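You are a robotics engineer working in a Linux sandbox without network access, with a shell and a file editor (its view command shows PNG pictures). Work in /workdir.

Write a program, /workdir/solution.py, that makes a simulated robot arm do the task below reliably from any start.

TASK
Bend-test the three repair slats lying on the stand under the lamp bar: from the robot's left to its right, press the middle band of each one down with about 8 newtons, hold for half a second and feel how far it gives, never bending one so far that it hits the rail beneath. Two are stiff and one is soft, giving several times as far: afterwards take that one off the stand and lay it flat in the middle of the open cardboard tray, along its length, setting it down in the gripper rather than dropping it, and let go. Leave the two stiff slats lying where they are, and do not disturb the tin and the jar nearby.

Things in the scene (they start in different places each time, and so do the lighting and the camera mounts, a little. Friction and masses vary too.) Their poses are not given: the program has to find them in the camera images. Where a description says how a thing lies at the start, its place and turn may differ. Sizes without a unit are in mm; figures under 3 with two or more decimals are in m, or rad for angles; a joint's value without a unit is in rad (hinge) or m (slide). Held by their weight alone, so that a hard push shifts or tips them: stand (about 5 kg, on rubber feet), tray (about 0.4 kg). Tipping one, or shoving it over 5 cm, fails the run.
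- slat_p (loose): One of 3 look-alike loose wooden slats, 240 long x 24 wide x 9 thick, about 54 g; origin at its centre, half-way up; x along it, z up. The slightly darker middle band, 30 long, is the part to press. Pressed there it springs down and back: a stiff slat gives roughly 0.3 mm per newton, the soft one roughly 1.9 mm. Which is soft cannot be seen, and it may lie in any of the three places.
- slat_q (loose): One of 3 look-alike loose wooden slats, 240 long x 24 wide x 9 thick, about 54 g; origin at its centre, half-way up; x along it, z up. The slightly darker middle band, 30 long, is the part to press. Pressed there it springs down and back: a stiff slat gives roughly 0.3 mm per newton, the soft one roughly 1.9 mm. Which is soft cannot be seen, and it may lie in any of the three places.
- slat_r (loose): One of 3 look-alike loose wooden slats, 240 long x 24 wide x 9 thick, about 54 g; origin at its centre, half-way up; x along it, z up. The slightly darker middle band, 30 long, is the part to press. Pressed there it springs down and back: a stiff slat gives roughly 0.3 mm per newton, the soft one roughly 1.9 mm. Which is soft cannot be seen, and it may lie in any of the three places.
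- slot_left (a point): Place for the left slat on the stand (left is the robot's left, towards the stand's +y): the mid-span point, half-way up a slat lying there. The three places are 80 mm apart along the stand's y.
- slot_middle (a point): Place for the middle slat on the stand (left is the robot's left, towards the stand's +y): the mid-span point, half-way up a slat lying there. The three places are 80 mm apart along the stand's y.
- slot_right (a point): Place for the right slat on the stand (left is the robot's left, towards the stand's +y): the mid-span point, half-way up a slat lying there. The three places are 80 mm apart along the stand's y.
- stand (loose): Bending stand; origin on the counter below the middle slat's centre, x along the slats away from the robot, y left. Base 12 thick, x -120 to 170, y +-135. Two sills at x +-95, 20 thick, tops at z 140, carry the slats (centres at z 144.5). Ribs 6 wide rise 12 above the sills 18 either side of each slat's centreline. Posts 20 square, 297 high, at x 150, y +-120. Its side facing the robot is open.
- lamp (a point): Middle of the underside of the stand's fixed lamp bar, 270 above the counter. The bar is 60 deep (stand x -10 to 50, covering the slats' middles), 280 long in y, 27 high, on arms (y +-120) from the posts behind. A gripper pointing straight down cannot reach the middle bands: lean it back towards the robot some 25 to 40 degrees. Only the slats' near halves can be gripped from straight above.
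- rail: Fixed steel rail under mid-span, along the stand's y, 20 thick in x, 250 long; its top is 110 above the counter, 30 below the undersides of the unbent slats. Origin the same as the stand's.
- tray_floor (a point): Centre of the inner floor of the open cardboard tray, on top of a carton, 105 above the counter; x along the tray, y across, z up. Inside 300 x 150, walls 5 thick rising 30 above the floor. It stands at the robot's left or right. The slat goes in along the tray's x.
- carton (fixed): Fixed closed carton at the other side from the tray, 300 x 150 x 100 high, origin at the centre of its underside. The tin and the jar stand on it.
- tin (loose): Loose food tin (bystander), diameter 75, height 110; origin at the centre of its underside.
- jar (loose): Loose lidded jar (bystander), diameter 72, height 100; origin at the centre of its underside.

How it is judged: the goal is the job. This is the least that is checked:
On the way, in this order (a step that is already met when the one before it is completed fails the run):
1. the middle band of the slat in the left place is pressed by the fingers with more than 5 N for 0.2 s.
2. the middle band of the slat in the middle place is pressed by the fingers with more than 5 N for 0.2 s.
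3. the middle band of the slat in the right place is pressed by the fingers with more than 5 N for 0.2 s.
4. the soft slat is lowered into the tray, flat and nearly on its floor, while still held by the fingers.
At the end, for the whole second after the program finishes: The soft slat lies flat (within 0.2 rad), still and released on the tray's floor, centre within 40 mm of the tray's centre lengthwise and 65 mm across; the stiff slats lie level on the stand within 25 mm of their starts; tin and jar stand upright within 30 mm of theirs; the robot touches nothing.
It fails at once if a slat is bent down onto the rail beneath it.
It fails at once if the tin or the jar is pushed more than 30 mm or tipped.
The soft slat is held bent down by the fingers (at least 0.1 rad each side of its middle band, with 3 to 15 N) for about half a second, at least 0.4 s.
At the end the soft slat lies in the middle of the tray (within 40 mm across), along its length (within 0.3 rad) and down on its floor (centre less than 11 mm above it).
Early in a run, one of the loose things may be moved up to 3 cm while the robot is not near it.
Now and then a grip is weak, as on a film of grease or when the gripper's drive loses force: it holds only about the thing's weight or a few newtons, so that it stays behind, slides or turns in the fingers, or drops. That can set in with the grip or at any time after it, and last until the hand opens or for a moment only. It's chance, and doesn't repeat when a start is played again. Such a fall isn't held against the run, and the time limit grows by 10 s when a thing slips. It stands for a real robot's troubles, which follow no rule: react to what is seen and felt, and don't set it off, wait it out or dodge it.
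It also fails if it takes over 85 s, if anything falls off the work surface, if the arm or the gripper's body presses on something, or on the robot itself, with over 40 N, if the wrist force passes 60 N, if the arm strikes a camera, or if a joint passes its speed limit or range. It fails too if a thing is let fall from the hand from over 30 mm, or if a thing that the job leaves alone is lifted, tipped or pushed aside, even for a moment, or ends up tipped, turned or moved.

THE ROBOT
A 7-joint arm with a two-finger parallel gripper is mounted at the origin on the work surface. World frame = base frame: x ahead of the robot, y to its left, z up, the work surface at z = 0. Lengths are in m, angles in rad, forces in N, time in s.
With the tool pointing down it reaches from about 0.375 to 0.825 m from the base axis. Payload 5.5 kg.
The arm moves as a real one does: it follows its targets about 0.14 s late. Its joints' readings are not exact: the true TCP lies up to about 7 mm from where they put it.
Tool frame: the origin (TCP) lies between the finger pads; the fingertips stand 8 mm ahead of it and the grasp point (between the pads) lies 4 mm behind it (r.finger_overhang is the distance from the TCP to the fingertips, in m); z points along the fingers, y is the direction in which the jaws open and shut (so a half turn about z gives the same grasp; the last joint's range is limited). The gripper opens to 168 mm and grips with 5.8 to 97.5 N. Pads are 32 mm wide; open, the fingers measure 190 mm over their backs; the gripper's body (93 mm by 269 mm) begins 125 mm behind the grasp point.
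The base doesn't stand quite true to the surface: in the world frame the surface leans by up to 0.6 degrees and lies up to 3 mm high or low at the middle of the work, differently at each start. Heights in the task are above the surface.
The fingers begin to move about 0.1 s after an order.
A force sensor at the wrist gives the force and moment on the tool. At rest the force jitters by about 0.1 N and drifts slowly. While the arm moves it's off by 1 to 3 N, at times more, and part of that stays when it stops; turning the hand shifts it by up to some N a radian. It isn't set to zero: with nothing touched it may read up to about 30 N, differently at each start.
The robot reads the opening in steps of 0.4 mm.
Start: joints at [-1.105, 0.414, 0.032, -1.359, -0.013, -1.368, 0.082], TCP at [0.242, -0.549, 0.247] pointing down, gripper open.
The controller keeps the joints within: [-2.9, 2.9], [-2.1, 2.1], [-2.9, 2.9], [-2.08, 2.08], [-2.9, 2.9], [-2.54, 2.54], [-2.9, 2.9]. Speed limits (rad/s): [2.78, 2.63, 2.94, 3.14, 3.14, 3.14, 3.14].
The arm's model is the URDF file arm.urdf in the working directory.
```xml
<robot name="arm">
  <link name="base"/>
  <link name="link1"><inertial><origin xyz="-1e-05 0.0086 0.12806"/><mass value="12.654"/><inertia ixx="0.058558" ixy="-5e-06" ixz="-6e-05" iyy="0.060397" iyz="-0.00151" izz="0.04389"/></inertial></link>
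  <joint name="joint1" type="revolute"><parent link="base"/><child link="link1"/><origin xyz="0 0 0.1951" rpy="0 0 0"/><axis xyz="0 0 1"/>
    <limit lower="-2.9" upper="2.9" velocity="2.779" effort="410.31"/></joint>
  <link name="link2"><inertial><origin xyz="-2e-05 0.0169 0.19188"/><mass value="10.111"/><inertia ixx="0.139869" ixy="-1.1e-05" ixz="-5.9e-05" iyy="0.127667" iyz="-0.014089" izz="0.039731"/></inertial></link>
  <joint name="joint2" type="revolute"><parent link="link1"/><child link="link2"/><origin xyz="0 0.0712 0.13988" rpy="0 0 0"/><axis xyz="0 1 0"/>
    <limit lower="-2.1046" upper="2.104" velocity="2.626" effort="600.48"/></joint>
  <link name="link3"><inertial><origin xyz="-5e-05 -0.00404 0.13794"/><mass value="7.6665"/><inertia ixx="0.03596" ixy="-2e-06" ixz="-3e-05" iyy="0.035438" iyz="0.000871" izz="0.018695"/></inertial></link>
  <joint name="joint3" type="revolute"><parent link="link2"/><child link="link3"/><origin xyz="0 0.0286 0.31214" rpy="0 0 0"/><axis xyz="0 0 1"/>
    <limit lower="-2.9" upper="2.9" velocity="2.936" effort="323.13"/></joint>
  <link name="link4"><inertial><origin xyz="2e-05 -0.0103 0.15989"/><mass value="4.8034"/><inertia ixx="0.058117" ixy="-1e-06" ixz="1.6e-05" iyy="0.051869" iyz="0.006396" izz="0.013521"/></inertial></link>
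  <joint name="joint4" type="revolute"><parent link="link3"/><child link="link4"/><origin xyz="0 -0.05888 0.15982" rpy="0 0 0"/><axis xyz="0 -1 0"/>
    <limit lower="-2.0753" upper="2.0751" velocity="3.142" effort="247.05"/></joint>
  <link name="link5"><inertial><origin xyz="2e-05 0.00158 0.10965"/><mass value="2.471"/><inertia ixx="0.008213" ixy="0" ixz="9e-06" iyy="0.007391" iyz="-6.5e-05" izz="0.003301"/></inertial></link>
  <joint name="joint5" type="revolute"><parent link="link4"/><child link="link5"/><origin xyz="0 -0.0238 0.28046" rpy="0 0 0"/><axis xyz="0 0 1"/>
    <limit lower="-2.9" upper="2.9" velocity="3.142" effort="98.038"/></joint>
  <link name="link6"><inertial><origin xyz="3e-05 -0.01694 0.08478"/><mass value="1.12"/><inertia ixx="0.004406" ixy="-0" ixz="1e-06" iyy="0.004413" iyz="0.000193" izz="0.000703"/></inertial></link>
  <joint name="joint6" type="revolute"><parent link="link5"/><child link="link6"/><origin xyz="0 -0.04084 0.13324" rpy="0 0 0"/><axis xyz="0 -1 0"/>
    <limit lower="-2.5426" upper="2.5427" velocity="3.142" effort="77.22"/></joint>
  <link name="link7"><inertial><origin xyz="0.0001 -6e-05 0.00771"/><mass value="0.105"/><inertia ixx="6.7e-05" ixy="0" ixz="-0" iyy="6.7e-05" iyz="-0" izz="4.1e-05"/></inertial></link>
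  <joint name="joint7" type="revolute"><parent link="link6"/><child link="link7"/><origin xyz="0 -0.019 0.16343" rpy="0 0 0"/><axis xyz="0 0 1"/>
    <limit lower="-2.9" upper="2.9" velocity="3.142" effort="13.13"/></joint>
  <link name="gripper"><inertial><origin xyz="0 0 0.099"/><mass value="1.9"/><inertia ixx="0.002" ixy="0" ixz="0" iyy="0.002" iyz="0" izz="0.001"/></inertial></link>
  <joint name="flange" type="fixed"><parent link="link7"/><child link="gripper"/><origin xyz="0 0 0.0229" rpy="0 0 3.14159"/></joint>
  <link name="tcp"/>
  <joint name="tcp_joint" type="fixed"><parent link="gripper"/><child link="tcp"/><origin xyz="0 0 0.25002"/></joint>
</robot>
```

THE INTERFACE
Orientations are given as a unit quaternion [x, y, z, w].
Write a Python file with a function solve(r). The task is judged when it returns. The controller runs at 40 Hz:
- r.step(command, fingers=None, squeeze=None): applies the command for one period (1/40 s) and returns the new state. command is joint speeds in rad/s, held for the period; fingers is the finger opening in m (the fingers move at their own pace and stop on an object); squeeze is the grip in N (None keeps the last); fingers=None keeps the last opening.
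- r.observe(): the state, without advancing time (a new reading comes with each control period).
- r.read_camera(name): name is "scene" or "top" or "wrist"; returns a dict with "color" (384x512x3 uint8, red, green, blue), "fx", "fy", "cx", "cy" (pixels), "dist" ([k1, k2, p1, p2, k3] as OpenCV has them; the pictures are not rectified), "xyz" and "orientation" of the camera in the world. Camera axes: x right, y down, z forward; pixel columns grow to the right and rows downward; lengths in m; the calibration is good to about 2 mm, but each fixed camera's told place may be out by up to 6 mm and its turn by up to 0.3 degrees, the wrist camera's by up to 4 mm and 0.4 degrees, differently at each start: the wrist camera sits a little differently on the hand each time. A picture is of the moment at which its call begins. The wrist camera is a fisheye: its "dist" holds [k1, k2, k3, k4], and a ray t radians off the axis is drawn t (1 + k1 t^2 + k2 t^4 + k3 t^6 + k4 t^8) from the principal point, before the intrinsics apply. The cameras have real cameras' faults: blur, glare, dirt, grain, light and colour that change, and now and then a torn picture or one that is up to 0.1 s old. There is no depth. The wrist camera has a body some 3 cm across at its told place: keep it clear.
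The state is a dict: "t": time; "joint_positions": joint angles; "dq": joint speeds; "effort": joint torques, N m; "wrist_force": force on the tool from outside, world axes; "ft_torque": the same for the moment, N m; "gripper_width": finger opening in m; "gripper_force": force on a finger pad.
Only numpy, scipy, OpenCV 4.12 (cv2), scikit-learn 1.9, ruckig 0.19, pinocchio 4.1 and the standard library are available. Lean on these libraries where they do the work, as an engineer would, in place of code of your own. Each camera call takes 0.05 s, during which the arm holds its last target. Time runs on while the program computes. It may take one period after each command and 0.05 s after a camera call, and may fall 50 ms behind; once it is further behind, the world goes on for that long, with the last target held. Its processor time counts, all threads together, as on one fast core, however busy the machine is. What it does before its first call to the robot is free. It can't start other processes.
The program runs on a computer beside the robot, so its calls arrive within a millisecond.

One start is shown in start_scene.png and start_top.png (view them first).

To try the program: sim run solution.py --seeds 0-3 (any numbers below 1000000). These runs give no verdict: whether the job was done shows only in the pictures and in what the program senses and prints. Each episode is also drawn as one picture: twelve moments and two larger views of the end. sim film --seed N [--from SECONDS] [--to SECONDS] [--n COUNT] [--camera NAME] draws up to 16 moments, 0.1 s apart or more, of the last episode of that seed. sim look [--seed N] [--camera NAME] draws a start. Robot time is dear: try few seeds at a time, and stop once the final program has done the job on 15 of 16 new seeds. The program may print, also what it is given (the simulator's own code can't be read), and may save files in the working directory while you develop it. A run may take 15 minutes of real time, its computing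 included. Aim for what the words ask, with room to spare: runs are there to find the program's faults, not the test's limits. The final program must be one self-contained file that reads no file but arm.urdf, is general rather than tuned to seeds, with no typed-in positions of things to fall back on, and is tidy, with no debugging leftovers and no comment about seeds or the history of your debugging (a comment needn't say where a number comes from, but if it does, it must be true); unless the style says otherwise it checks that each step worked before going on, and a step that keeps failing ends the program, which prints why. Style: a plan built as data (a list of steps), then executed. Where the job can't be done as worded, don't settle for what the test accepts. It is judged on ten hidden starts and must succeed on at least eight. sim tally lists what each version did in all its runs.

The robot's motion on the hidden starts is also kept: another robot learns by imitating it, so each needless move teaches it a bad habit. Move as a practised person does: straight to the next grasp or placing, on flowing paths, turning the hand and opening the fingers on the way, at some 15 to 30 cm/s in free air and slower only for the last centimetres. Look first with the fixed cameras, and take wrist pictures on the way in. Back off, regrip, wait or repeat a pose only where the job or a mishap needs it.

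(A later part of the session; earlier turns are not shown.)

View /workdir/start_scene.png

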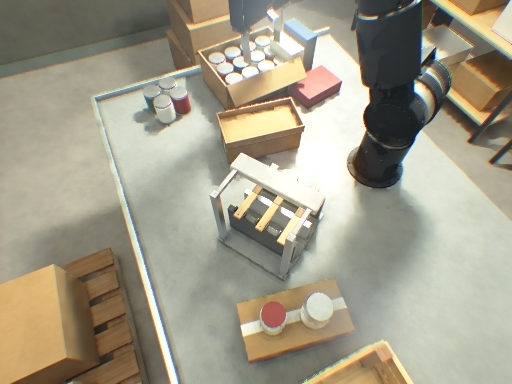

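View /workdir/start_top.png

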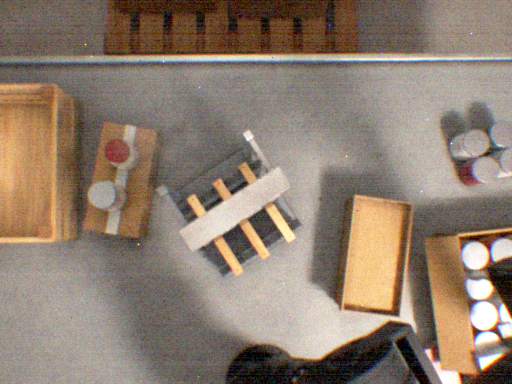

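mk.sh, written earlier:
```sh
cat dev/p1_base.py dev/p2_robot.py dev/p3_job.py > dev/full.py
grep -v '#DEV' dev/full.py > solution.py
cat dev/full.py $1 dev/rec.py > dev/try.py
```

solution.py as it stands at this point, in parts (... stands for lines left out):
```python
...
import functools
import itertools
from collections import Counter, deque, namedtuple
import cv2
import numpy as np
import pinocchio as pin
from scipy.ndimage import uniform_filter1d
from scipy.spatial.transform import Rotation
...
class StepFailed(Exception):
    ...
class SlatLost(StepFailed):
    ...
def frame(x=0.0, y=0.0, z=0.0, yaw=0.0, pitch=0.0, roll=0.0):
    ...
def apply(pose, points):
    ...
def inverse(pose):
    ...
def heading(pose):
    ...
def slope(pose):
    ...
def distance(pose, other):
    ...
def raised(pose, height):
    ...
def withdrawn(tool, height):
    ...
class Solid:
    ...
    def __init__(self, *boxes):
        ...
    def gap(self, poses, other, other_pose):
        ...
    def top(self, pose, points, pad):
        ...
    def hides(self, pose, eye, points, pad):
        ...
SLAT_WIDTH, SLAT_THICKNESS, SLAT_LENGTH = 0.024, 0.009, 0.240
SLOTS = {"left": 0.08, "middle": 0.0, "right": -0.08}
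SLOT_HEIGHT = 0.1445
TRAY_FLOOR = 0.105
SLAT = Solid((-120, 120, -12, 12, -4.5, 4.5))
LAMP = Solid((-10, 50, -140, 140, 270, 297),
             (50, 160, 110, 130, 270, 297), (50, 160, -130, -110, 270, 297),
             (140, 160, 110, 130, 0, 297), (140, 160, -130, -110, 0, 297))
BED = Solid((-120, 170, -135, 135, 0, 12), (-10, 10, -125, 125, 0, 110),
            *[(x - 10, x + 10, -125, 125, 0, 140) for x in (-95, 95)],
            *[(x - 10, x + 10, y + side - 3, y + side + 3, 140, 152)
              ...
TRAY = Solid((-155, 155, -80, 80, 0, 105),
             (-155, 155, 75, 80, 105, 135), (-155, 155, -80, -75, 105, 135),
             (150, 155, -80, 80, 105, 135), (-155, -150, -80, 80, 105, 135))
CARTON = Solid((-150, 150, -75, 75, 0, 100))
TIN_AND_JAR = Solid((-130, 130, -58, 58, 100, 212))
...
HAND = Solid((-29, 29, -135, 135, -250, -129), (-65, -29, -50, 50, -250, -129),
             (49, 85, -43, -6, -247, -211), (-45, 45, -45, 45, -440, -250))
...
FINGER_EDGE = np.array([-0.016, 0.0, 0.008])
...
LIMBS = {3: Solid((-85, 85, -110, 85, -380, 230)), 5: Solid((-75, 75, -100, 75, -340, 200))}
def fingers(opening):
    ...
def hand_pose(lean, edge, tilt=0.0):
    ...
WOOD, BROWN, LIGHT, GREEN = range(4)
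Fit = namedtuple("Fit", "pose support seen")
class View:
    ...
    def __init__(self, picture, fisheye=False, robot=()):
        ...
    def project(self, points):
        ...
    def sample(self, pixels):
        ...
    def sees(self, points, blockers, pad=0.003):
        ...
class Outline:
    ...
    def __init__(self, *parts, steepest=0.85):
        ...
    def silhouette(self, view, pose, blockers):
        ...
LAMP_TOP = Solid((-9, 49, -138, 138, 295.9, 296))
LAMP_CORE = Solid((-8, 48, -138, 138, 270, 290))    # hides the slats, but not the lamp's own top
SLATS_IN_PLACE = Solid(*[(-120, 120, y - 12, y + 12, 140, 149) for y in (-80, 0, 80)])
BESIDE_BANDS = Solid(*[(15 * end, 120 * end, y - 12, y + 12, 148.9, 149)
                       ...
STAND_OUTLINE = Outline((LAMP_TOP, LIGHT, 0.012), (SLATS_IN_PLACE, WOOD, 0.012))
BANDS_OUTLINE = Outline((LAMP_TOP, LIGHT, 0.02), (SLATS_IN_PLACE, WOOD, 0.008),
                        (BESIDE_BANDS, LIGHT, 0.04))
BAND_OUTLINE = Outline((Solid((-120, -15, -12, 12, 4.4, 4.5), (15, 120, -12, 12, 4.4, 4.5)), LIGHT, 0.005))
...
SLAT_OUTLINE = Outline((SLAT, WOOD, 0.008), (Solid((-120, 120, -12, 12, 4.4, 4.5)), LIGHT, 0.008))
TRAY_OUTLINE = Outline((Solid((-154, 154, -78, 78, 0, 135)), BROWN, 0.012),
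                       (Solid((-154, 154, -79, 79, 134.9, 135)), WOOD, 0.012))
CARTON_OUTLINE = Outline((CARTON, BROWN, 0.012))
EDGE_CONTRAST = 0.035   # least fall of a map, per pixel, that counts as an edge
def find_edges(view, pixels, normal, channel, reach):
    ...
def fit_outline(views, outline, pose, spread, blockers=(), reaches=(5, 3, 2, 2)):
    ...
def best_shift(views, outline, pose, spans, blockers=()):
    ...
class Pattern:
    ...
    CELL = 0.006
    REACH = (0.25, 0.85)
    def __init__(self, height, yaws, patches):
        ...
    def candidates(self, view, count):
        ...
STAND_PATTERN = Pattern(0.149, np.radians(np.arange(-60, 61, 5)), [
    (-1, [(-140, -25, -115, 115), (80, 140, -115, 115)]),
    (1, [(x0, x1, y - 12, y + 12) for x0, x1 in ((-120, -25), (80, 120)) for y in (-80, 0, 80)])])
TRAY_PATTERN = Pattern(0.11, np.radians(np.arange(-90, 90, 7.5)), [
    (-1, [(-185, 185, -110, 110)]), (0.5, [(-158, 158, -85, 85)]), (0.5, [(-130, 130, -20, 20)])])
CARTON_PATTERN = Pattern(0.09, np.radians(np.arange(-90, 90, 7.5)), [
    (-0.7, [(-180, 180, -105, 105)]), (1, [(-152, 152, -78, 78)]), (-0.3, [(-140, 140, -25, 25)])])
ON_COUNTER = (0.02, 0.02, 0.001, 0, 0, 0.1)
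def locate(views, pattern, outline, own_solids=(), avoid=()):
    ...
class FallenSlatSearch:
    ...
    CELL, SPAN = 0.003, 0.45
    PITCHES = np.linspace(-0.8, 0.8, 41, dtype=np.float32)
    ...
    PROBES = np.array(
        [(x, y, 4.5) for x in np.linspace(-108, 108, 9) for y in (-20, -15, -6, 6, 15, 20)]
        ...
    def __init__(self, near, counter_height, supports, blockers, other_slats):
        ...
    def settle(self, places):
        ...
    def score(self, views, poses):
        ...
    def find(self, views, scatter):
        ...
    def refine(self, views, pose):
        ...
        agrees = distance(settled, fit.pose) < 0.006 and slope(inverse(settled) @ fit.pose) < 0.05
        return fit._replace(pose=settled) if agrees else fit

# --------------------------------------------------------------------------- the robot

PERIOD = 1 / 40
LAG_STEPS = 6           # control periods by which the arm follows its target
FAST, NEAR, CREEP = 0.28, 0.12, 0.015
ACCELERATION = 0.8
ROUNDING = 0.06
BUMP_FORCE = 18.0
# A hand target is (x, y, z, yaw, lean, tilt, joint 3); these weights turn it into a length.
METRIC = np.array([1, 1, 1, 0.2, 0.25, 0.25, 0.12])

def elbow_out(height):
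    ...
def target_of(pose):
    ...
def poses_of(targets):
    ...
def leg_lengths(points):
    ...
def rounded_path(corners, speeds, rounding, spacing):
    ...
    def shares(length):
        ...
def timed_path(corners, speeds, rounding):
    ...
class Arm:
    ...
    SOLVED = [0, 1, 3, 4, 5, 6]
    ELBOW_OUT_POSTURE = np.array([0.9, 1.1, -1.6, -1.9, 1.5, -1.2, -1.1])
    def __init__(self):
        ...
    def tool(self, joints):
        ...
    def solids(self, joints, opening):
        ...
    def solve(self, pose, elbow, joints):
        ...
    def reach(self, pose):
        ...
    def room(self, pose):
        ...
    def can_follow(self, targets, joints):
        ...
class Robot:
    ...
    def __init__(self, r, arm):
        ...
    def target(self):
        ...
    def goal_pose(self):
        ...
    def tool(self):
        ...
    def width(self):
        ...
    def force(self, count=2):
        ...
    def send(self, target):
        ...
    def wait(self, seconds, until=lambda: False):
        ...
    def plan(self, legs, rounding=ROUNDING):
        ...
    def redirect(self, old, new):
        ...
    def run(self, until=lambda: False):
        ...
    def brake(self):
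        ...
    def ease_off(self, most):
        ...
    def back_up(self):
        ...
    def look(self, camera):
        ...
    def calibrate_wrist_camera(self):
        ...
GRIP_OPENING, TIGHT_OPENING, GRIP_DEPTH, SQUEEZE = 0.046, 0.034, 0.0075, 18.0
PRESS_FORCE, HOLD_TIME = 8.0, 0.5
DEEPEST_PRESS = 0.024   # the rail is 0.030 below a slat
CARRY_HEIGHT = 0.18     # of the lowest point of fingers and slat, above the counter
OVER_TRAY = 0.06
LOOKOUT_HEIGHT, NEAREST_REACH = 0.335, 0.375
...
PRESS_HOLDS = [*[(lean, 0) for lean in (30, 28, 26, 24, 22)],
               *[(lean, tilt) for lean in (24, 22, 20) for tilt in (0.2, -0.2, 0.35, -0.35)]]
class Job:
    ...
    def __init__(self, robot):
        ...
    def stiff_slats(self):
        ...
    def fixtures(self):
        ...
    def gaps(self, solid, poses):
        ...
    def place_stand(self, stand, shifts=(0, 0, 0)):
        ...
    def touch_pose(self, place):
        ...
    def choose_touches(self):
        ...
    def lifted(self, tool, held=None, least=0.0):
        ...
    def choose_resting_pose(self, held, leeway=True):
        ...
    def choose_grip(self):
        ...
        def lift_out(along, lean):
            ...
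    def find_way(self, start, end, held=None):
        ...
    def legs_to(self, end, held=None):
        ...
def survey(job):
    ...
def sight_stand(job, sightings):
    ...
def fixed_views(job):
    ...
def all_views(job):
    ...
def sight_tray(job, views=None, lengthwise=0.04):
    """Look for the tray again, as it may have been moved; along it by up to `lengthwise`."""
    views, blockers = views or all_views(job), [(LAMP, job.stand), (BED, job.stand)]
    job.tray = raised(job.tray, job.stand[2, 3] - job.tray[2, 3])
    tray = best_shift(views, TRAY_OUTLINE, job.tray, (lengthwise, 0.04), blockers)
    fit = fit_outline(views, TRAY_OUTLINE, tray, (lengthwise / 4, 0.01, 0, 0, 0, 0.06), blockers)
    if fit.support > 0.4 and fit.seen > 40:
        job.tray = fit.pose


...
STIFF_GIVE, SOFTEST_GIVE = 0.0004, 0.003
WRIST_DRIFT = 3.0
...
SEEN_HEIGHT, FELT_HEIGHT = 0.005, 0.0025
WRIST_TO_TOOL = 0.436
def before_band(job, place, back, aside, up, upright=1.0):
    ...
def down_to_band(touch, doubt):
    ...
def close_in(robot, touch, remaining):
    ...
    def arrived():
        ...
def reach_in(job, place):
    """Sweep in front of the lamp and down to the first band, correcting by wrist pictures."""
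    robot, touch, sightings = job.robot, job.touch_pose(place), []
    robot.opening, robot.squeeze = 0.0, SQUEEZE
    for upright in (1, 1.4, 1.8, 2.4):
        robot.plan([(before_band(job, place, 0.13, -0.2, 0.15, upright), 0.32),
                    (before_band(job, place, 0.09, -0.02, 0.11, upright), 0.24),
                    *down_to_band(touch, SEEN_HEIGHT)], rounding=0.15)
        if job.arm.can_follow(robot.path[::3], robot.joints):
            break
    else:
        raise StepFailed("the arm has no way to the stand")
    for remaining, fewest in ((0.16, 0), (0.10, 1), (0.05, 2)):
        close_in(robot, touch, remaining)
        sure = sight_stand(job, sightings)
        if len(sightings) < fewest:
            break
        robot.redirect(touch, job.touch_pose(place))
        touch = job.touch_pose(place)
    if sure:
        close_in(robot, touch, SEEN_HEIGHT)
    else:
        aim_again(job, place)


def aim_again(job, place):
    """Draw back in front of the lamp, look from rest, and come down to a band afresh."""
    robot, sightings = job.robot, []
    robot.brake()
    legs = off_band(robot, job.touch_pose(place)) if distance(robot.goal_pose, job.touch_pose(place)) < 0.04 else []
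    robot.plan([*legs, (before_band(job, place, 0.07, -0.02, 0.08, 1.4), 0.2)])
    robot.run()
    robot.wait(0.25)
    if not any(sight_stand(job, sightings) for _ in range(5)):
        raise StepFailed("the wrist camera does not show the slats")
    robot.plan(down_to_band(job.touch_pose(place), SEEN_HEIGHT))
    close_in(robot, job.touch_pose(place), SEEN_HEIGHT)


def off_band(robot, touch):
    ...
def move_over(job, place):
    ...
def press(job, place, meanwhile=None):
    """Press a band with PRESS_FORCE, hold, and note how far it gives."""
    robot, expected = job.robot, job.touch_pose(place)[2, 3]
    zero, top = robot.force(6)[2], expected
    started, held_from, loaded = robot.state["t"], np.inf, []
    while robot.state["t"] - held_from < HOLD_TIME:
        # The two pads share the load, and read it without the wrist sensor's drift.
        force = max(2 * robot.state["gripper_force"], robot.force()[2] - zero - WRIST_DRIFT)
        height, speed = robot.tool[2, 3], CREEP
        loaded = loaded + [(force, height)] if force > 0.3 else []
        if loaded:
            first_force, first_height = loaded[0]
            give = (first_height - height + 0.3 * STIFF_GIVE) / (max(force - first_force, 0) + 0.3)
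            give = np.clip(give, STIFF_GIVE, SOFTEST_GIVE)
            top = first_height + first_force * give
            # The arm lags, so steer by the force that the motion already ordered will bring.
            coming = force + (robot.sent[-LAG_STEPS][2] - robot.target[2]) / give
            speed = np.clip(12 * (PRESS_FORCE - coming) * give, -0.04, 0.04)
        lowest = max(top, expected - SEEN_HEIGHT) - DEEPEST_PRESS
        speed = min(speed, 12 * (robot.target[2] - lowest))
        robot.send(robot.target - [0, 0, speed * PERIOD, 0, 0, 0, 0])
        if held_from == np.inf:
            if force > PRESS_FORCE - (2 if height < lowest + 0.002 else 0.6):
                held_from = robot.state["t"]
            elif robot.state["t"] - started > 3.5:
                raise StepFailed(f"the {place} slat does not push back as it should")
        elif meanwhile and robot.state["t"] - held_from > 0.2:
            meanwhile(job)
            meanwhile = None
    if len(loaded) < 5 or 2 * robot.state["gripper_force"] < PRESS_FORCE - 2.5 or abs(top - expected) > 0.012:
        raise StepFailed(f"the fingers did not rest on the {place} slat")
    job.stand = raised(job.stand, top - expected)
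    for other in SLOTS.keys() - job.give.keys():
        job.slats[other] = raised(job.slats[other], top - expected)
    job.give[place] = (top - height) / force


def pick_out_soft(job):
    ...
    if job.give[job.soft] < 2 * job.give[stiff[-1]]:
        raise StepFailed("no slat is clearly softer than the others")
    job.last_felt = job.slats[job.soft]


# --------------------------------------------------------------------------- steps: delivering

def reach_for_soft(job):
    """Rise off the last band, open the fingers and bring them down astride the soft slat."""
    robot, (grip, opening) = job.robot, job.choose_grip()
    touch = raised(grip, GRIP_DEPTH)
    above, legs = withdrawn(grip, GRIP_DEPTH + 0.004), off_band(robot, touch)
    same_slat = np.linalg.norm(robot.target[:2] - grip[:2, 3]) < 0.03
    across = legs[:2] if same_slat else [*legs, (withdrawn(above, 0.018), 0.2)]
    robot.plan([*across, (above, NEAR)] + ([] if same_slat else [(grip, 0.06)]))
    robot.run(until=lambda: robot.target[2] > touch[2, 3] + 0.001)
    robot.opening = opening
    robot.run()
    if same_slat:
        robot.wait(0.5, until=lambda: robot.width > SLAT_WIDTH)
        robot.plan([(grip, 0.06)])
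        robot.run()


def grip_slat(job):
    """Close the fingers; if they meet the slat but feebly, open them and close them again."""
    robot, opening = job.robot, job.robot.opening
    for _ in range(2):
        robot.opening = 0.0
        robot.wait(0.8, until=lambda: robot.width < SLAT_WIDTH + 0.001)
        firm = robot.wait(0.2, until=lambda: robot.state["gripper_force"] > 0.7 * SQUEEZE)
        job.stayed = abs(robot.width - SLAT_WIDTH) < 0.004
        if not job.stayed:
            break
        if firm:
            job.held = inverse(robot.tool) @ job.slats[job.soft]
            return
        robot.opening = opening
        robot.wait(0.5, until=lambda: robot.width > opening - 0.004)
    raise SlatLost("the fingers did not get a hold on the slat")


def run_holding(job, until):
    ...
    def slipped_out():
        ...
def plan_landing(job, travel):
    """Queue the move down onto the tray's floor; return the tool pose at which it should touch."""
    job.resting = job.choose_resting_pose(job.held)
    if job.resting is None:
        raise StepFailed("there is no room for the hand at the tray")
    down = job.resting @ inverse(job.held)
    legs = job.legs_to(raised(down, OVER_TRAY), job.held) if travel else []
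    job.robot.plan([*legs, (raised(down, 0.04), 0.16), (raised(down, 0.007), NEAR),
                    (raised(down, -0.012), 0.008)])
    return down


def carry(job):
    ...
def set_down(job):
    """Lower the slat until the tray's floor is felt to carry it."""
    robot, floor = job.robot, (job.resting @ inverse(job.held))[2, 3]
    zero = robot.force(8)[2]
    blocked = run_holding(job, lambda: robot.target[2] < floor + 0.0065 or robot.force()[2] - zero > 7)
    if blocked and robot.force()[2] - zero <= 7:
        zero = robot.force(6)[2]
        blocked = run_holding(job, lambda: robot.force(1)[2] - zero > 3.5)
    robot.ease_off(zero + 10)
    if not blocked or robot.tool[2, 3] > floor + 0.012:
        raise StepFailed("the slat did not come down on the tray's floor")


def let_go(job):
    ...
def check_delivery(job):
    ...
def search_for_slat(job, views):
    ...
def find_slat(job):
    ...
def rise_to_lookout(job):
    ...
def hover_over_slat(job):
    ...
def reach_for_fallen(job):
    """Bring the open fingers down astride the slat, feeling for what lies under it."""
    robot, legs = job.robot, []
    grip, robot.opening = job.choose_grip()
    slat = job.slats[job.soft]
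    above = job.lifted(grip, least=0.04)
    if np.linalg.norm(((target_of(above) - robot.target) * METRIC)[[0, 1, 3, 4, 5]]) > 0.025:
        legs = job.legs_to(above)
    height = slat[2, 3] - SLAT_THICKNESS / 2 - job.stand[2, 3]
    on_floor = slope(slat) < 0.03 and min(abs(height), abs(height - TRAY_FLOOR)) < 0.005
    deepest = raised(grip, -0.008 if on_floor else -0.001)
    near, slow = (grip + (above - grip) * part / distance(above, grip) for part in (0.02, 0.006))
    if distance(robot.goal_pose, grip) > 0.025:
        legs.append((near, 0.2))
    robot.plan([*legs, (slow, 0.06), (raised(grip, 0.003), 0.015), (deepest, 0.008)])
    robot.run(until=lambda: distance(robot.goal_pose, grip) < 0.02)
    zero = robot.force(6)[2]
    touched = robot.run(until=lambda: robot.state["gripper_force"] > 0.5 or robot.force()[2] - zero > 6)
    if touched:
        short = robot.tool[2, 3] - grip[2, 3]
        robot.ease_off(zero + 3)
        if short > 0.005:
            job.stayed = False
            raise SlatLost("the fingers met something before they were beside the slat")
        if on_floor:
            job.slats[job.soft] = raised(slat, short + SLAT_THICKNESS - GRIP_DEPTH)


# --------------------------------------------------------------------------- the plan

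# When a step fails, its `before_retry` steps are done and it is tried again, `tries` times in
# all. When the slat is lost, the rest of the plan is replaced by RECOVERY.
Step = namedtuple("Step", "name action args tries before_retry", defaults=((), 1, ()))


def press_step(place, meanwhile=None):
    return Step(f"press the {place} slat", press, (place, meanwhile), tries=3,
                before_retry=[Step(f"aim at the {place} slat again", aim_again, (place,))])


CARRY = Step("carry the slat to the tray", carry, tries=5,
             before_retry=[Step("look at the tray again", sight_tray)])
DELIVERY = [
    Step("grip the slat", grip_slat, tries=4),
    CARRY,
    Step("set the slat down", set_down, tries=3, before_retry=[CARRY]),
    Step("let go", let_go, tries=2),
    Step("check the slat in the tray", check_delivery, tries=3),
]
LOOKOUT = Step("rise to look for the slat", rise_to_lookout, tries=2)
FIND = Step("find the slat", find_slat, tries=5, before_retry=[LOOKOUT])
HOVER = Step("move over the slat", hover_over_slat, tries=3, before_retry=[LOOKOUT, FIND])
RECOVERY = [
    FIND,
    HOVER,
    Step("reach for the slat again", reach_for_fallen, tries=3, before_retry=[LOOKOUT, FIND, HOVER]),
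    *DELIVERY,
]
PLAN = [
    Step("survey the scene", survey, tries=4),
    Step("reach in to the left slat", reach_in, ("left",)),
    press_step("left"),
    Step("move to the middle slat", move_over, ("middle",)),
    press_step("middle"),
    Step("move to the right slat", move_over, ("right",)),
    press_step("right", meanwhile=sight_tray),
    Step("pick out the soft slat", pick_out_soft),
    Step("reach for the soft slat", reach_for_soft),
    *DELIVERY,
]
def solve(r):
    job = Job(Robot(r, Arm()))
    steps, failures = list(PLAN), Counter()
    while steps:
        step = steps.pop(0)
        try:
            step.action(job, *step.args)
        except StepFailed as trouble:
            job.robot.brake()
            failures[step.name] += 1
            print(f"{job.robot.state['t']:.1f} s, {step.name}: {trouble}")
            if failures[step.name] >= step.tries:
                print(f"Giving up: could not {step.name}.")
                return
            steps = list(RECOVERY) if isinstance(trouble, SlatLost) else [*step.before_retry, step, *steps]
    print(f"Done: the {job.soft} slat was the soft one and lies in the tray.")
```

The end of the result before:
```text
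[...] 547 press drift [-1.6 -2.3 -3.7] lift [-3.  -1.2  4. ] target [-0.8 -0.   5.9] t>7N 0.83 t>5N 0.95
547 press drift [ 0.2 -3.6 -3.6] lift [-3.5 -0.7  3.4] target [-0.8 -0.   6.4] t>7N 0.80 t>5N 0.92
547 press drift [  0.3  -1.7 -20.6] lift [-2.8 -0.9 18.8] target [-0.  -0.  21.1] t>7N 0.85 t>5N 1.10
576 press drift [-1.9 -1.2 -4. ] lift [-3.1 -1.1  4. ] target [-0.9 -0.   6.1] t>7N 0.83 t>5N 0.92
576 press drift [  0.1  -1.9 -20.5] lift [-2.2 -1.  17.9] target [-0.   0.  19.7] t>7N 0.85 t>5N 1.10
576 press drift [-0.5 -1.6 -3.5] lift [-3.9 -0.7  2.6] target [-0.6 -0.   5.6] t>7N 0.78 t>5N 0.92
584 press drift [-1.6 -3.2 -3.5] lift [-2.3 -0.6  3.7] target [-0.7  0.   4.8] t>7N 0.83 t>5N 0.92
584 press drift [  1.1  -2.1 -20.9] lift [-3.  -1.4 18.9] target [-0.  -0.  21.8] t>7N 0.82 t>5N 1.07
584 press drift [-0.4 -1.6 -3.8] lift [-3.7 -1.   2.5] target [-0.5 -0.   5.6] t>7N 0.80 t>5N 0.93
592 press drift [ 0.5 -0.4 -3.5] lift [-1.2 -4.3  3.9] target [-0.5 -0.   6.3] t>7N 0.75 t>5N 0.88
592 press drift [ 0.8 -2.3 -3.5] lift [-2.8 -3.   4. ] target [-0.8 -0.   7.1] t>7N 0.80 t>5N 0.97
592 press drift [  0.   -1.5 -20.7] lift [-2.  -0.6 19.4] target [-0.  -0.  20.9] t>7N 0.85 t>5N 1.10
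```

```bash
cd /workdir && python3 - <<'E'
s=open('dev/p3_job.py').read()
def rep(a,b):
    global s
    assert a in s,a
    s=s.replace(a,b)
rep('''    while robot.state["t"] - held_from < HOLD_TIME:
''','''    while robot.state["t"] - held_from < HOLD_TIME - LAG_STEPS * PERIOD:
''')
rep('held_from > 0.2:','held_from > 0.07:')
rep('''"""Press a band with PRESS_FORCE, hold, and note how far it gives."""''','''"""Press a band with PRESS_FORCE and note its give. The arm's lag makes up the last of the hold."""''')
rep('''(raised(down, 0.007), NEAR),
                    (raised(down, -0.012), 0.008)])''','''(raised(down, 0.007), NEAR),
                    (raised(down, 0.002), CREEP), (raised(down, -0.012), FEEL)])''')
rep('''    blocked = run_holding(job, lambda: robot.target[2] < floor + 0.0065 or robot.force()[2] - zero > 7)
    if blocked and robot.force()[2] - zero <= 7:
        zero = robot.force(6)[2]
        blocked = run_holding(job, lambda: robot.force(1)[2] - zero > 3.5)
''','''    run_holding(job, lambda: robot.target[2] < floor + 0.004 or robot.force()[2] - zero > 8)
    if robot.force()[2] - zero <= 8:
        zero = robot.force(6)[2]
    carried = run_holding(job, lambda: robot.force(1)[2] - zero > 4.5)
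''')
rep("if not blocked or robot.tool","if not carried or robot.tool")
rep("(raised(grip, 0.003), 0.015), (deepest, 0.008)]","(raised(grip, 0.003), CREEP), (deepest, FEEL)]")
rep('''    robot, sightings = job.robot, []
    robot.brake()
    legs = off_band(robot, job.touch_pose(place)) if distance(robot.goal_pose, job.touch_pose(place)) < 0.04 else []
''','''    robot, touch, sightings = job.robot, job.touch_pose(place), []
    robot.brake()
    legs = off_band(robot, touch) if distance(robot.goal_pose, touch) < 0.04 else []
''')
a=s.index("def reach_for_soft");b=s.index("def grip_slat")
s=s[:a]+'''def reach_for_soft(job):
    """Rise off the last band, open the fingers and bring them down astride the soft slat."""
    robot, (grip, opening) = job.robot, job.choose_grip()
    touch, above = raised(grip, GRIP_DEPTH), withdrawn(grip, GRIP_DEPTH + 0.004)
    *let_up, drawn_back = off_band(robot, touch)
    same_slat = np.linalg.norm(robot.target[:2] - grip[:2, 3]) < 0.03
    if same_slat:
        robot.plan([*let_up, (above, NEAR)])
    else:
        robot.plan([*let_up, drawn_back, (withdrawn(above, 0.018), 0.2), (above, NEAR), (grip, 0.06)])
    robot.run(until=lambda: robot.target[2] > touch[2, 3] + 0.001)
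    robot.opening = opening
    robot.run()
    if not robot.wait(0.6, until=lambda: robot.width > SLAT_WIDTH):
        raise StepFailed("the fingers did not open")
    if same_slat:
        robot.plan([(grip, 0.06)])
        robot.run()


'''+s[b:]
rep('''    Step("reach in to the left slat", reach_in, ("left",)),''','''    Step("reach in to the left slat", reach_in, ("left",), tries=2),''')
rep('move_over, ("middle",)),','move_over, ("middle",), tries=2),')
rep('move_over, ("right",)),','move_over, ("right",), tries=2),')
rep('slat", reach_for_soft),','slat", reach_for_soft, tries=2),')
rep('''            job.robot.brake()
            failures[step.name]''','''            failures[step.name]''')
rep('''            steps = list(RECOVERY) if isinstance(trouble, SlatLost) else [*step.before_retry, step, *steps]
''','''            remedy = RECOVERY if isinstance(trouble, SlatLost) else [*step.before_retry, step, *steps]
            steps = [STOP, *remedy]
''')
rep('''CARRY = Step("carry''','''STOP = Step("come to rest", lambda job: job.robot.brake())
CARRY = Step("carry''')
rep('''# When a step fails, its `before_retry` steps are done and it is tried again, `tries` times in
# all. When the slat is lost, the rest of the plan is replaced by RECOVERY.''','''# When a step fails, the arm stops, its `before_retry` steps are done and it is tried again; when
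# the slat is lost, RECOVERY replaces the rest of the plan. A step's `tries`-th failure ends the job.''')
rep('''    fit = fit_outline(views, TRAY_OUTLINE, tray,''','''    fit = fit_outline(views, TRAY_OUTLINE, tray,''')
open('dev/p3_job.py','w').write(s)
s=open('dev/p2_robot.py').read()
rep("FAST, NEAR, CREEP = 0.28, 0.12, 0.015","FAST, NEAR, CREEP, FEEL = 0.28, 0.12, 0.015, 0.006")
open('dev/p2_robot.py','w').write(s)
E
sh dev/mk.sh; awk 'length>110{print FILENAME":"FNR": "length}' solution.py; wc -l solution.py; python3 -m pyflakes solution.py 2>&1 | head; python3 - <<'E'
import re,ast
s=open('/workdir/solution.py').read();t=ast.parse(s)
names={n.id for n in ast.walk(t) if isinstance(n,ast.Name) and isinstance(n.ctx,ast.Store)}|{n.name for n in ast.walk(t) if isinstance(n,(ast.FunctionDef,ast.ClassDef))}|{n.attr for n in ast.walk(t) if isinstance(n,ast.Attribute) and isinstance(n.ctx,ast.Store)}
print([n for n in names if len(re.findall(r'\b'+n+r'\b',s))<2])
E
sed -n '/steps: looking/,$p' solution.py
```

```text
solution.py:92: 112
solution.py:944: 111
solution.py:982: 111
1347 solution.py
[]
# --------------------------------------------------------------------------- steps: looking

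def survey(job):
    """Find the stand, the tray and the carton with the fixed cameras."""
    views = [job.robot.look("top"), job.robot.look("scene")]
    stand = locate(views, STAND_PATTERN, STAND_OUTLINE, [LAMP_CORE])
    if stand.support < 0.45:
        raise StepFailed("the stand is not to be seen")
    tray = locate(views, TRAY_PATTERN, TRAY_OUTLINE, avoid=[stand.pose])
    if tray.support < 0.25:
        raise StepFailed("the tray is not to be seen")
    carton = locate(views[:1], CARTON_PATTERN, CARTON_OUTLINE, avoid=[stand.pose, tray.pose])
    if carton.pose is None:
        raise StepFailed("the carton is not to be seen")
    job.tray, job.carton = tray.pose, carton.pose
    job.place_stand(stand.pose)
    job.robot.calibrate_wrist_camera()


def sight_stand(job, sightings):
    """Add a wrist picture's view of the stand and the bands; True once two sightings agree."""
    view, stand = job.robot.look("wrist"), job.stand
    if len(sightings) < 2:
        stand = best_shift([view], BANDS_OUTLINE, stand, (0.04, 0.04), [(LAMP_CORE, stand)])
    fit = fit_outline([view], BANDS_OUTLINE, stand, (0.006, 0.006, 0.003, 0, 0, 0.03), [(LAMP_CORE, stand)])
    if fit.support > 0.45 and fit.seen > 40:
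        shifts = []
        for y in SLOTS.values():
            slot = fit.pose @ frame(0, y, SLOT_HEIGHT)
            band = fit_outline([view], BAND_OUTLINE, slot, (0.006, 0.001, 0, 0, 0, 0), [(LAMP, fit.pose)],
                               reaches=(7, 4, 2, 2))
            shifts.append((inverse(slot) @ band.pose)[0, 3] if band.seen > 12 else np.nan)
        sightings.append([*fit.pose[:3, 3], heading(fit.pose), *shifts])
    if not sightings:
        return False
    middle = np.ma.median(np.ma.masked_invalid(sightings), axis=0).filled(0)
    job.place_stand(frame(*middle[:4]), middle[4:])
    return (np.linalg.norm(np.array(sightings)[:, :2] - middle[:2], axis=1) < 0.004).sum() >= 2


def fixed_views(job):
    """Top and scene pictures, shifted so that they show the stand where the hand found it."""
    views = [job.robot.look("top"), job.robot.look("scene")]
    for view in views:
        fit = fit_outline([view], STAND_OUTLINE, job.stand, (0.01, 0.01, 0, 0, 0, 0), [(LAMP_CORE, job.stand)])
        if fit.support > 0.55 and fit.seen > 30:
            view.eye += job.stand[:3, 3] - fit.pose[:3, 3]
    return views


def all_views(job):
    return [job.robot.look("wrist"), *fixed_views(job)]


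def sight_tray(job, views=None, lengthwise=0.04):
    """Look for the tray again, as it may have been moved; along it by up to `lengthwise`."""
    views, blockers = views or all_views(job), [(LAMP, job.stand), (BED, job.stand)]
    job.tray = raised(job.tray, job.stand[2, 3] - job.tray[2, 3])
    tray = best_shift(views, TRAY_OUTLINE, job.tray, (lengthwise, 0.04), blockers)
    fit = fit_outline(views, TRAY_OUTLINE, tray, (lengthwise / 4, 0.01, 0, 0, 0, 0.06), blockers)
    if fit.support > 0.4 and fit.seen > 40:
        job.tray = fit.pose


# --------------------------------------------------------------------------- steps: testing

STIFF_GIVE, SOFTEST_GIVE = 0.0004, 0.003
WRIST_DRIFT = 3.0
# How far out a band's height may be when it is known by sight, and from its neighbour's touch.
SEEN_HEIGHT, FELT_HEIGHT = 0.005, 0.0025
WRIST_TO_TOOL = 0.436


def before_band(job, place, back, aside, up, upright=1.0):
    """A pose short of a band. The hand leans less there, so that the wrist keeps off the base."""
    shift = frame(*job.stand[:3, :3] @ [-back, aside, up])
    return shift @ job.touch_pose(place) @ frame(pitch=-upright * back / WRIST_TO_TOOL)


def down_to_band(touch, doubt):
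    """Legs along the fingers, which keeps them off the lamp, to `doubt` above a band."""
    hover = raised(touch, doubt)
    return [(withdrawn(hover, 0.02), 0.18), (withdrawn(hover, 0.001), NEAR), (withdrawn(hover, -0.003), CREEP)]


def close_in(robot, touch, remaining):
    """Follow the queued move until it is within `remaining` of a band, or the pads meet it."""
    def arrived():
        pads_loaded = robot.state["gripper_force"] > 0.1
        return distance(robot.goal_pose, touch) < (max(remaining, 0.03) if pads_loaded else remaining)

    robot.run(until=arrived)


def reach_in(job, place):
    """Sweep in front of the lamp and down to the first band, correcting by wrist pictures."""
    robot, touch, sightings = job.robot, job.touch_pose(place), []
    robot.opening, robot.squeeze = 0.0, SQUEEZE
    for upright in (1, 1.4, 1.8, 2.4):
        robot.plan([(before_band(job, place, 0.13, -0.2, 0.15, upright), 0.32),
                    (before_band(job, place, 0.09, -0.02, 0.11, upright), 0.24),
                    *down_to_band(touch, SEEN_HEIGHT)], rounding=0.15)
        if job.arm.can_follow(robot.path[::3], robot.joints):
            break
    else:
        raise StepFailed("the arm has no way to the stand")
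    for remaining, fewest in ((0.16, 0), (0.10, 1), (0.05, 2)):
        close_in(robot, touch, remaining)
        sure = sight_stand(job, sightings)
        if len(sightings) < fewest:
            break
        robot.redirect(touch, job.touch_pose(place))
        touch = job.touch_pose(place)
    if sure:
        close_in(robot, touch, SEEN_HEIGHT)
    else:
        aim_again(job, place)


def aim_again(job, place):
    """Draw back in front of the lamp, look from rest, and come down to a band afresh."""
    robot, touch, sightings = job.robot, job.touch_pose(place), []
    robot.brake()
    legs = off_band(robot, touch) if distance(robot.goal_pose, touch) < 0.04 else []
    robot.plan([*legs, (before_band(job, place, 0.07, -0.02, 0.08, 1.4), 0.2)])
    robot.run()
    robot.wait(0.25)
    if not any(sight_stand(job, sightings) for _ in range(5)):
        raise StepFailed("the wrist camera does not show the slats")
    robot.plan(down_to_band(job.touch_pose(place), SEEN_HEIGHT))
    close_in(robot, job.touch_pose(place), SEEN_HEIGHT)


def off_band(robot, touch):
    """Legs that let the pressed slat up, to the height of a touching pose, and draw back."""
    clear = raised(robot.goal_pose, max(touch[2, 3] + 0.002 - robot.target[2], 0.002))
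    return [(raised(clear, -0.0015), 0.09), (clear, NEAR), (withdrawn(clear, 0.02), 0.2)]


def move_over(job, place):
    """Hop to just above the next band."""
    robot, touch = job.robot, job.touch_pose(place)
    robot.plan(off_band(robot, touch) + down_to_band(touch, FELT_HEIGHT))
    close_in(robot, touch, FELT_HEIGHT)


def press(job, place, meanwhile=None):
    """Press a band with PRESS_FORCE and note its give. The arm's lag makes up the last of the hold."""
    robot, expected = job.robot, job.touch_pose(place)[2, 3]
    zero, top = robot.force(6)[2], expected
    started, held_from, loaded = robot.state["t"], np.inf, []
    while robot.state["t"] - held_from < HOLD_TIME - LAG_STEPS * PERIOD:
        # The two pads share the load, and read it without the wrist sensor's drift.
        force = max(2 * robot.state["gripper_force"], robot.force()[2] - zero - WRIST_DRIFT)
        height, speed = robot.tool[2, 3], CREEP
        loaded = loaded + [(force, height)] if force > 0.3 else []
        if loaded:
            first_force, first_height = loaded[0]
            give = (first_height - height + 0.3 * STIFF_GIVE) / (max(force - first_force, 0) + 0.3)
            give = np.clip(give, STIFF_GIVE, SOFTEST_GIVE)
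            top = first_height + first_force * give
            # The arm lags, so steer by the force that the motion already ordered will bring.
            coming = force + (robot.sent[-LAG_STEPS][2] - robot.target[2]) / give
            speed = np.clip(12 * (PRESS_FORCE - coming) * give, -0.04, 0.04)
        lowest = max(top, expected - SEEN_HEIGHT) - DEEPEST_PRESS
        speed = min(speed, 12 * (robot.target[2] - lowest))
        robot.send(robot.target - [0, 0, speed * PERIOD, 0, 0, 0, 0])
        if held_from == np.inf:
            if force > PRESS_FORCE - (2 if height < lowest + 0.002 else 0.6):
                held_from = robot.state["t"]
            elif robot.state["t"] - started > 3.5:
                raise StepFailed(f"the {place} slat does not push back as it should")
        elif meanwhile and robot.state["t"] - held_from > 0.07:
            meanwhile(job)
            meanwhile = None
    if len(loaded) < 5 or 2 * robot.state["gripper_force"] < PRESS_FORCE - 2.5 or abs(top - expected) > 0.012:
        raise StepFailed(f"the fingers did not rest on the {place} slat")
    job.stand = raised(job.stand, top - expected)
    for other in SLOTS.keys() - job.give.keys():
        job.slats[other] = raised(job.slats[other], top - expected)
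    job.give[place] = (top - height) / force


def pick_out_soft(job):
    *stiff, job.soft = sorted(job.give, key=job.give.get)
    print("give in mm/N:", ", ".join(f"{place} {1000 * give:.2f}" for place, give in job.give.items()))
    if job.give[job.soft] < 2 * job.give[stiff[-1]]:
        raise StepFailed("no slat is clearly softer than the others")
    job.last_felt = job.slats[job.soft]


# --------------------------------------------------------------------------- steps: delivering

def reach_for_soft(job):
    """Rise off the last band, open the fingers and bring them down astride the soft slat."""
    robot, (grip, opening) = job.robot, job.choose_grip()
    touch, above = raised(grip, GRIP_DEPTH), withdrawn(grip, GRIP_DEPTH + 0.004)
    *let_up, drawn_back = off_band(robot, touch)
    same_slat = np.linalg.norm(robot.target[:2] - grip[:2, 3]) < 0.03
    if same_slat:
        robot.plan([*let_up, (above, NEAR)])
    else:
        robot.plan([*let_up, drawn_back, (withdrawn(above, 0.018), 0.2), (above, NEAR), (grip, 0.06)])
    robot.run(until=lambda: robot.target[2] > touch[2, 3] + 0.001)
    robot.opening = opening
    robot.run()
    if not robot.wait(0.6, until=lambda: robot.width > SLAT_WIDTH):
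        raise StepFailed("the fingers did not open")
    if same_slat:
        robot.plan([(grip, 0.06)])
        robot.run()


def grip_slat(job):
    """Close the fingers; if they meet the slat but feebly, open them and close them again."""
    robot, opening = job.robot, job.robot.opening
    for _ in range(2):
        robot.opening = 0.0
        robot.wait(0.8, until=lambda: robot.width < SLAT_WIDTH + 0.001)
        firm = robot.wait(0.2, until=lambda: robot.state["gripper_force"] > 0.7 * SQUEEZE)
        job.stayed = abs(robot.width - SLAT_WIDTH) < 0.004
        if not job.stayed:
            break
        if firm:
            job.held = inverse(robot.tool) @ job.slats[job.soft]
            return
        robot.opening = opening
        robot.wait(0.5, until=lambda: robot.width > opening - 0.004)
    raise SlatLost("the fingers did not get a hold on the slat")


def run_holding(job, until):
    """Follow the queued move like Robot.run, as long as the slat stays in the fingers."""
    def slipped_out():
        return job.robot.width < SLAT_WIDTH - 0.006

    stopped = job.robot.run(until=lambda: slipped_out() or until())
    if slipped_out():
        job.last_felt = job.robot.tool @ job.held
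        job.stayed = distance(job.last_felt, job.slats[job.soft]) < 0.07
        raise SlatLost("the slat slipped out of the fingers")
    return stopped


def plan_landing(job, travel):
    """Queue the move down onto the tray's floor; return the tool pose at which it should touch."""
    job.resting = job.choose_resting_pose(job.held)
    if job.resting is None:
        raise StepFailed("there is no room for the hand at the tray")
    down = job.resting @ inverse(job.held)
    legs = job.legs_to(raised(down, OVER_TRAY), job.held) if travel else []
    job.robot.plan([*legs, (raised(down, 0.04), 0.16), (raised(down, 0.007), NEAR),
                    (raised(down, 0.002), CREEP), (raised(down, -0.012), FEEL)])
    return down


def carry(job):
    """Lift the slat out, bring it over the tray, and check the tray's place on the way down."""
    robot, tray = job.robot, job.tray
    down = plan_landing(job, travel=True)
    run_holding(job, lambda: distance(robot.goal_pose, raised(down, 0.047)) < 0.004)
    # From here the tray's sides show well, but of its ends only one, behind the slat.
    sight_tray(job, [robot.look("wrist")], lengthwise=0.005)
    if distance(tray, job.tray) > 0.012:
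        robot.brake()
        plan_landing(job, travel=False)


def set_down(job):
    """Lower the slat until the tray's floor is felt to carry it."""
    robot, floor = job.robot, (job.resting @ inverse(job.held))[2, 3]
    zero = robot.force(8)[2]
    run_holding(job, lambda: robot.target[2] < floor + 0.004 or robot.force()[2] - zero > 8)
    if robot.force()[2] - zero <= 8:
        zero = robot.force(6)[2]
    carried = run_holding(job, lambda: robot.force(1)[2] - zero > 4.5)
    robot.ease_off(zero + 10)
    if not carried or robot.tool[2, 3] > floor + 0.012:
        raise StepFailed("the slat did not come down on the tray's floor")


def let_go(job):
    robot = job.robot
    job.last_felt = job.slats[job.soft] = robot.tool @ job.held
    robot.opening = GRIP_OPENING
    if not robot.wait(0.8, until=lambda: robot.width > SLAT_WIDTH + 0.004):
        raise StepFailed("the fingers did not open")
    robot.plan([(raised(robot.goal_pose, OVER_TRAY), 0.18)])
    robot.run()
    robot.wait(LAG_STEPS * PERIOD)


def check_delivery(job):
    """See that the slat lies flat along the middle of the tray."""
    view = job.robot.look("wrist")
    fit = fit_outline([view], SLAT_OUTLINE, job.last_felt, (0.008, 0.004, 0, 0, 0, 0.03))
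    slat = fit.pose if fit.support > 0.3 else search_for_slat(job, [view, *fixed_views(job)])
    offset = inverse(job.tray) @ slat
    if (np.abs(offset[:2, 3]).max() > 0.032 or abs(np.sin(heading(offset))) > 0.24
            or offset[2, 3] > TRAY_FLOOR + 0.011 or slope(offset) > 0.1):
        job.slats[job.soft], job.stayed = slat, True
        raise SlatLost("the slat does not lie in the middle of the tray")


# --------------------------------------------------------------------------- steps: after a slip

def search_for_slat(job, views):
    """The pose of the soft slat near where it was last felt."""
    stiff = job.stiff_slats()
    supports = [(BED, job.stand), (TRAY, job.tray), (CARTON, job.carton), *[(SLAT, pose) for pose in stiff]]
    job.search = FallenSlatSearch(job.last_felt, job.stand[2, 3], supports, job.fixtures(), stiff)
    pose, score = job.search.find(views, scatter=0.04 + 0.02 * len(job.looks))
    if pose[:2, 0] @ pose[:2, 3] < 0:
        pose = pose @ frame(yaw=np.pi)
    fit = job.search.refine(views, pose)
    if score < 4 or fit.support < 0.45:
        raise StepFailed("the slat is not to be seen")
    return fit.pose


def find_slat(job):
    """See whether the slat stayed where it last lay; if not, search around where it fell."""
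    robot, slat = job.robot, job.slats[job.soft]
    robot.opening, job.search = GRIP_OPENING, None
    robot.wait(0.35)
    job.looks.append(all_views(job))
    views = sum(job.looks[-2:], [])
    fit = fit_outline(views, SLAT_OUTLINE, slat, (0.003, 0.002, 0, 0, 0, 0.01), job.fixtures())
    if job.stayed and fit.support > 0.55 and fit.seen > 30 and distance(slat, fit.pose) < 0.006:
        job.slats[job.soft] = fit.pose
    else:
        sight_tray(job, job.looks[-1])
        job.slats[job.soft] = search_for_slat(job, views)


def rise_to_lookout(job):
    """Take the wrist camera high over where the slat fell, to a new spot each time."""
    fell = frame(*job.last_felt[:2, 3], yaw=heading(job.last_felt))
    aside = (-0.1, 0, 0.1)[len(job.looks) % 3]
    for back in (0.11, 0.06, 0, -0.06):
        lookout = fell @ hand_pose(0, [-back, aside, LOOKOUT_HEIGHT])
        if np.hypot(*lookout[:2, 3]) > NEAREST_REACH:
            break
    job.robot.plan(job.legs_to(lookout))
    job.robot.run()


def hover_over_slat(job):
    """Bring the hand over a slat that had to be searched for, and take a closer look at it."""
    robot, views = job.robot, job.looks[-1]
    job.looks = []
    if job.search:
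        grip, robot.opening = job.choose_grip()
        robot.plan(job.legs_to(job.lifted(grip, least=0.04)))
        robot.run()
        robot.wait(LAG_STEPS * PERIOD)
        job.slats[job.soft] = job.search.refine([*views, robot.look("wrist")], job.slats[job.soft]).pose


def reach_for_fallen(job):
    """Bring the open fingers down astride the slat, feeling for what lies under it."""
    robot, legs = job.robot, []
    grip, robot.opening = job.choose_grip()
    slat = job.slats[job.soft]
    above = job.lifted(grip, least=0.04)
    if np.linalg.norm(((target_of(above) - robot.target) * METRIC)[[0, 1, 3, 4, 5]]) > 0.025:
        legs = job.legs_to(above)
    height = slat[2, 3] - SLAT_THICKNESS / 2 - job.stand[2, 3]
    on_floor = slope(slat) < 0.03 and min(abs(height), abs(height - TRAY_FLOOR)) < 0.005
    deepest = raised(grip, -0.008 if on_floor else -0.001)
    near, slow = (grip + (above - grip) * part / distance(above, grip) for part in (0.02, 0.006))
    if distance(robot.goal_pose, grip) > 0.025:
        legs.append((near, 0.2))
    robot.plan([*legs, (slow, 0.06), (raised(grip, 0.003), CREEP), (deepest, FEEL)])
    robot.run(until=lambda: distance(robot.goal_pose, grip) < 0.02)
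    zero = robot.force(6)[2]
    touched = robot.run(until=lambda: robot.state["gripper_force"] > 0.5 or robot.force()[2] - zero > 6)
    if touched:
        short = robot.tool[2, 3] - grip[2, 3]
        robot.ease_off(zero + 3)
        if short > 0.005:
            job.stayed = False
            raise SlatLost("the fingers met something before they were beside the slat")
        if on_floor:
            job.slats[job.soft] = raised(slat, short + SLAT_THICKNESS - GRIP_DEPTH)


# --------------------------------------------------------------------------- the plan

# When a step fails, the arm stops, its `before_retry` steps are done and it is tried again; when
# the slat is lost, RECOVERY replaces the rest of the plan. A step's `tries`-th failure ends the job.
Step = namedtuple("Step", "name action args tries before_retry", defaults=((), 1, ()))


def press_step(place, meanwhile=None):
    return Step(f"press the {place} slat", press, (place, meanwhile), tries=3,
                before_retry=[Step(f"aim at the {place} slat again", aim_again, (place,))])


STOP = Step("come to rest", lambda job: job.robot.brake())
CARRY = Step("carry the slat to the tray", carry, tries=5,
             before_retry=[Step("look at the tray again", sight_tray)])
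DELIVERY = [
    Step("grip the slat", grip_slat, tries=4),
    CARRY,
    Step("set the slat down", set_down, tries=3, before_retry=[CARRY]),
    Step("let go", let_go, tries=2),
    Step("check the slat in the tray", check_delivery, tries=3),
]
LOOKOUT = Step("rise to look for the slat", rise_to_lookout, tries=2)
FIND = Step("find the slat", find_slat, tries=5, before_retry=[LOOKOUT])
HOVER = Step("move over the slat", hover_over_slat, tries=3, before_retry=[LOOKOUT, FIND])
RECOVERY = [
    FIND,
    HOVER,
    Step("reach for the slat again", reach_for_fallen, tries=3, before_retry=[LOOKOUT, FIND, HOVER]),
    *DELIVERY,
]
PLAN = [
    Step("survey the scene", survey, tries=4),
    Step("reach in to the left slat", reach_in, ("left",), tries=2),
    press_step("left"),
    Step("move to the middle slat", move_over, ("middle",), tries=2),
    press_step("middle"),
    Step("move to the right slat", move_over, ("right",), tries=2),
    press_step("right", meanwhile=sight_tray),
    Step("pick out the soft slat", pick_out_soft),
    Step("reach for the soft slat", reach_for_soft, tries=2),
    *DELIVERY,
]


def solve(r):
    job = Job(Robot(r, Arm()))
    steps, failures = list(PLAN), Counter()
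    while steps:
        step = steps.pop(0)
        try:
            step.action(job, *step.args)
        except StepFailed as trouble:
            failures[step.name] += 1
            print(f"{job.robot.state['t']:.1f} s, {step.name}: {trouble}")
            if failures[step.name] >= step.tries:
                print(f"Giving up: could not {step.name}.")
                return
            remedy = RECOVERY if isinstance(trouble, SlatLost) else [*step.before_retry, step, *steps]
            steps = [STOP, *remedy]
    print(f"Done: the {job.soft} slat was the soft one and lies in the tray.")
```

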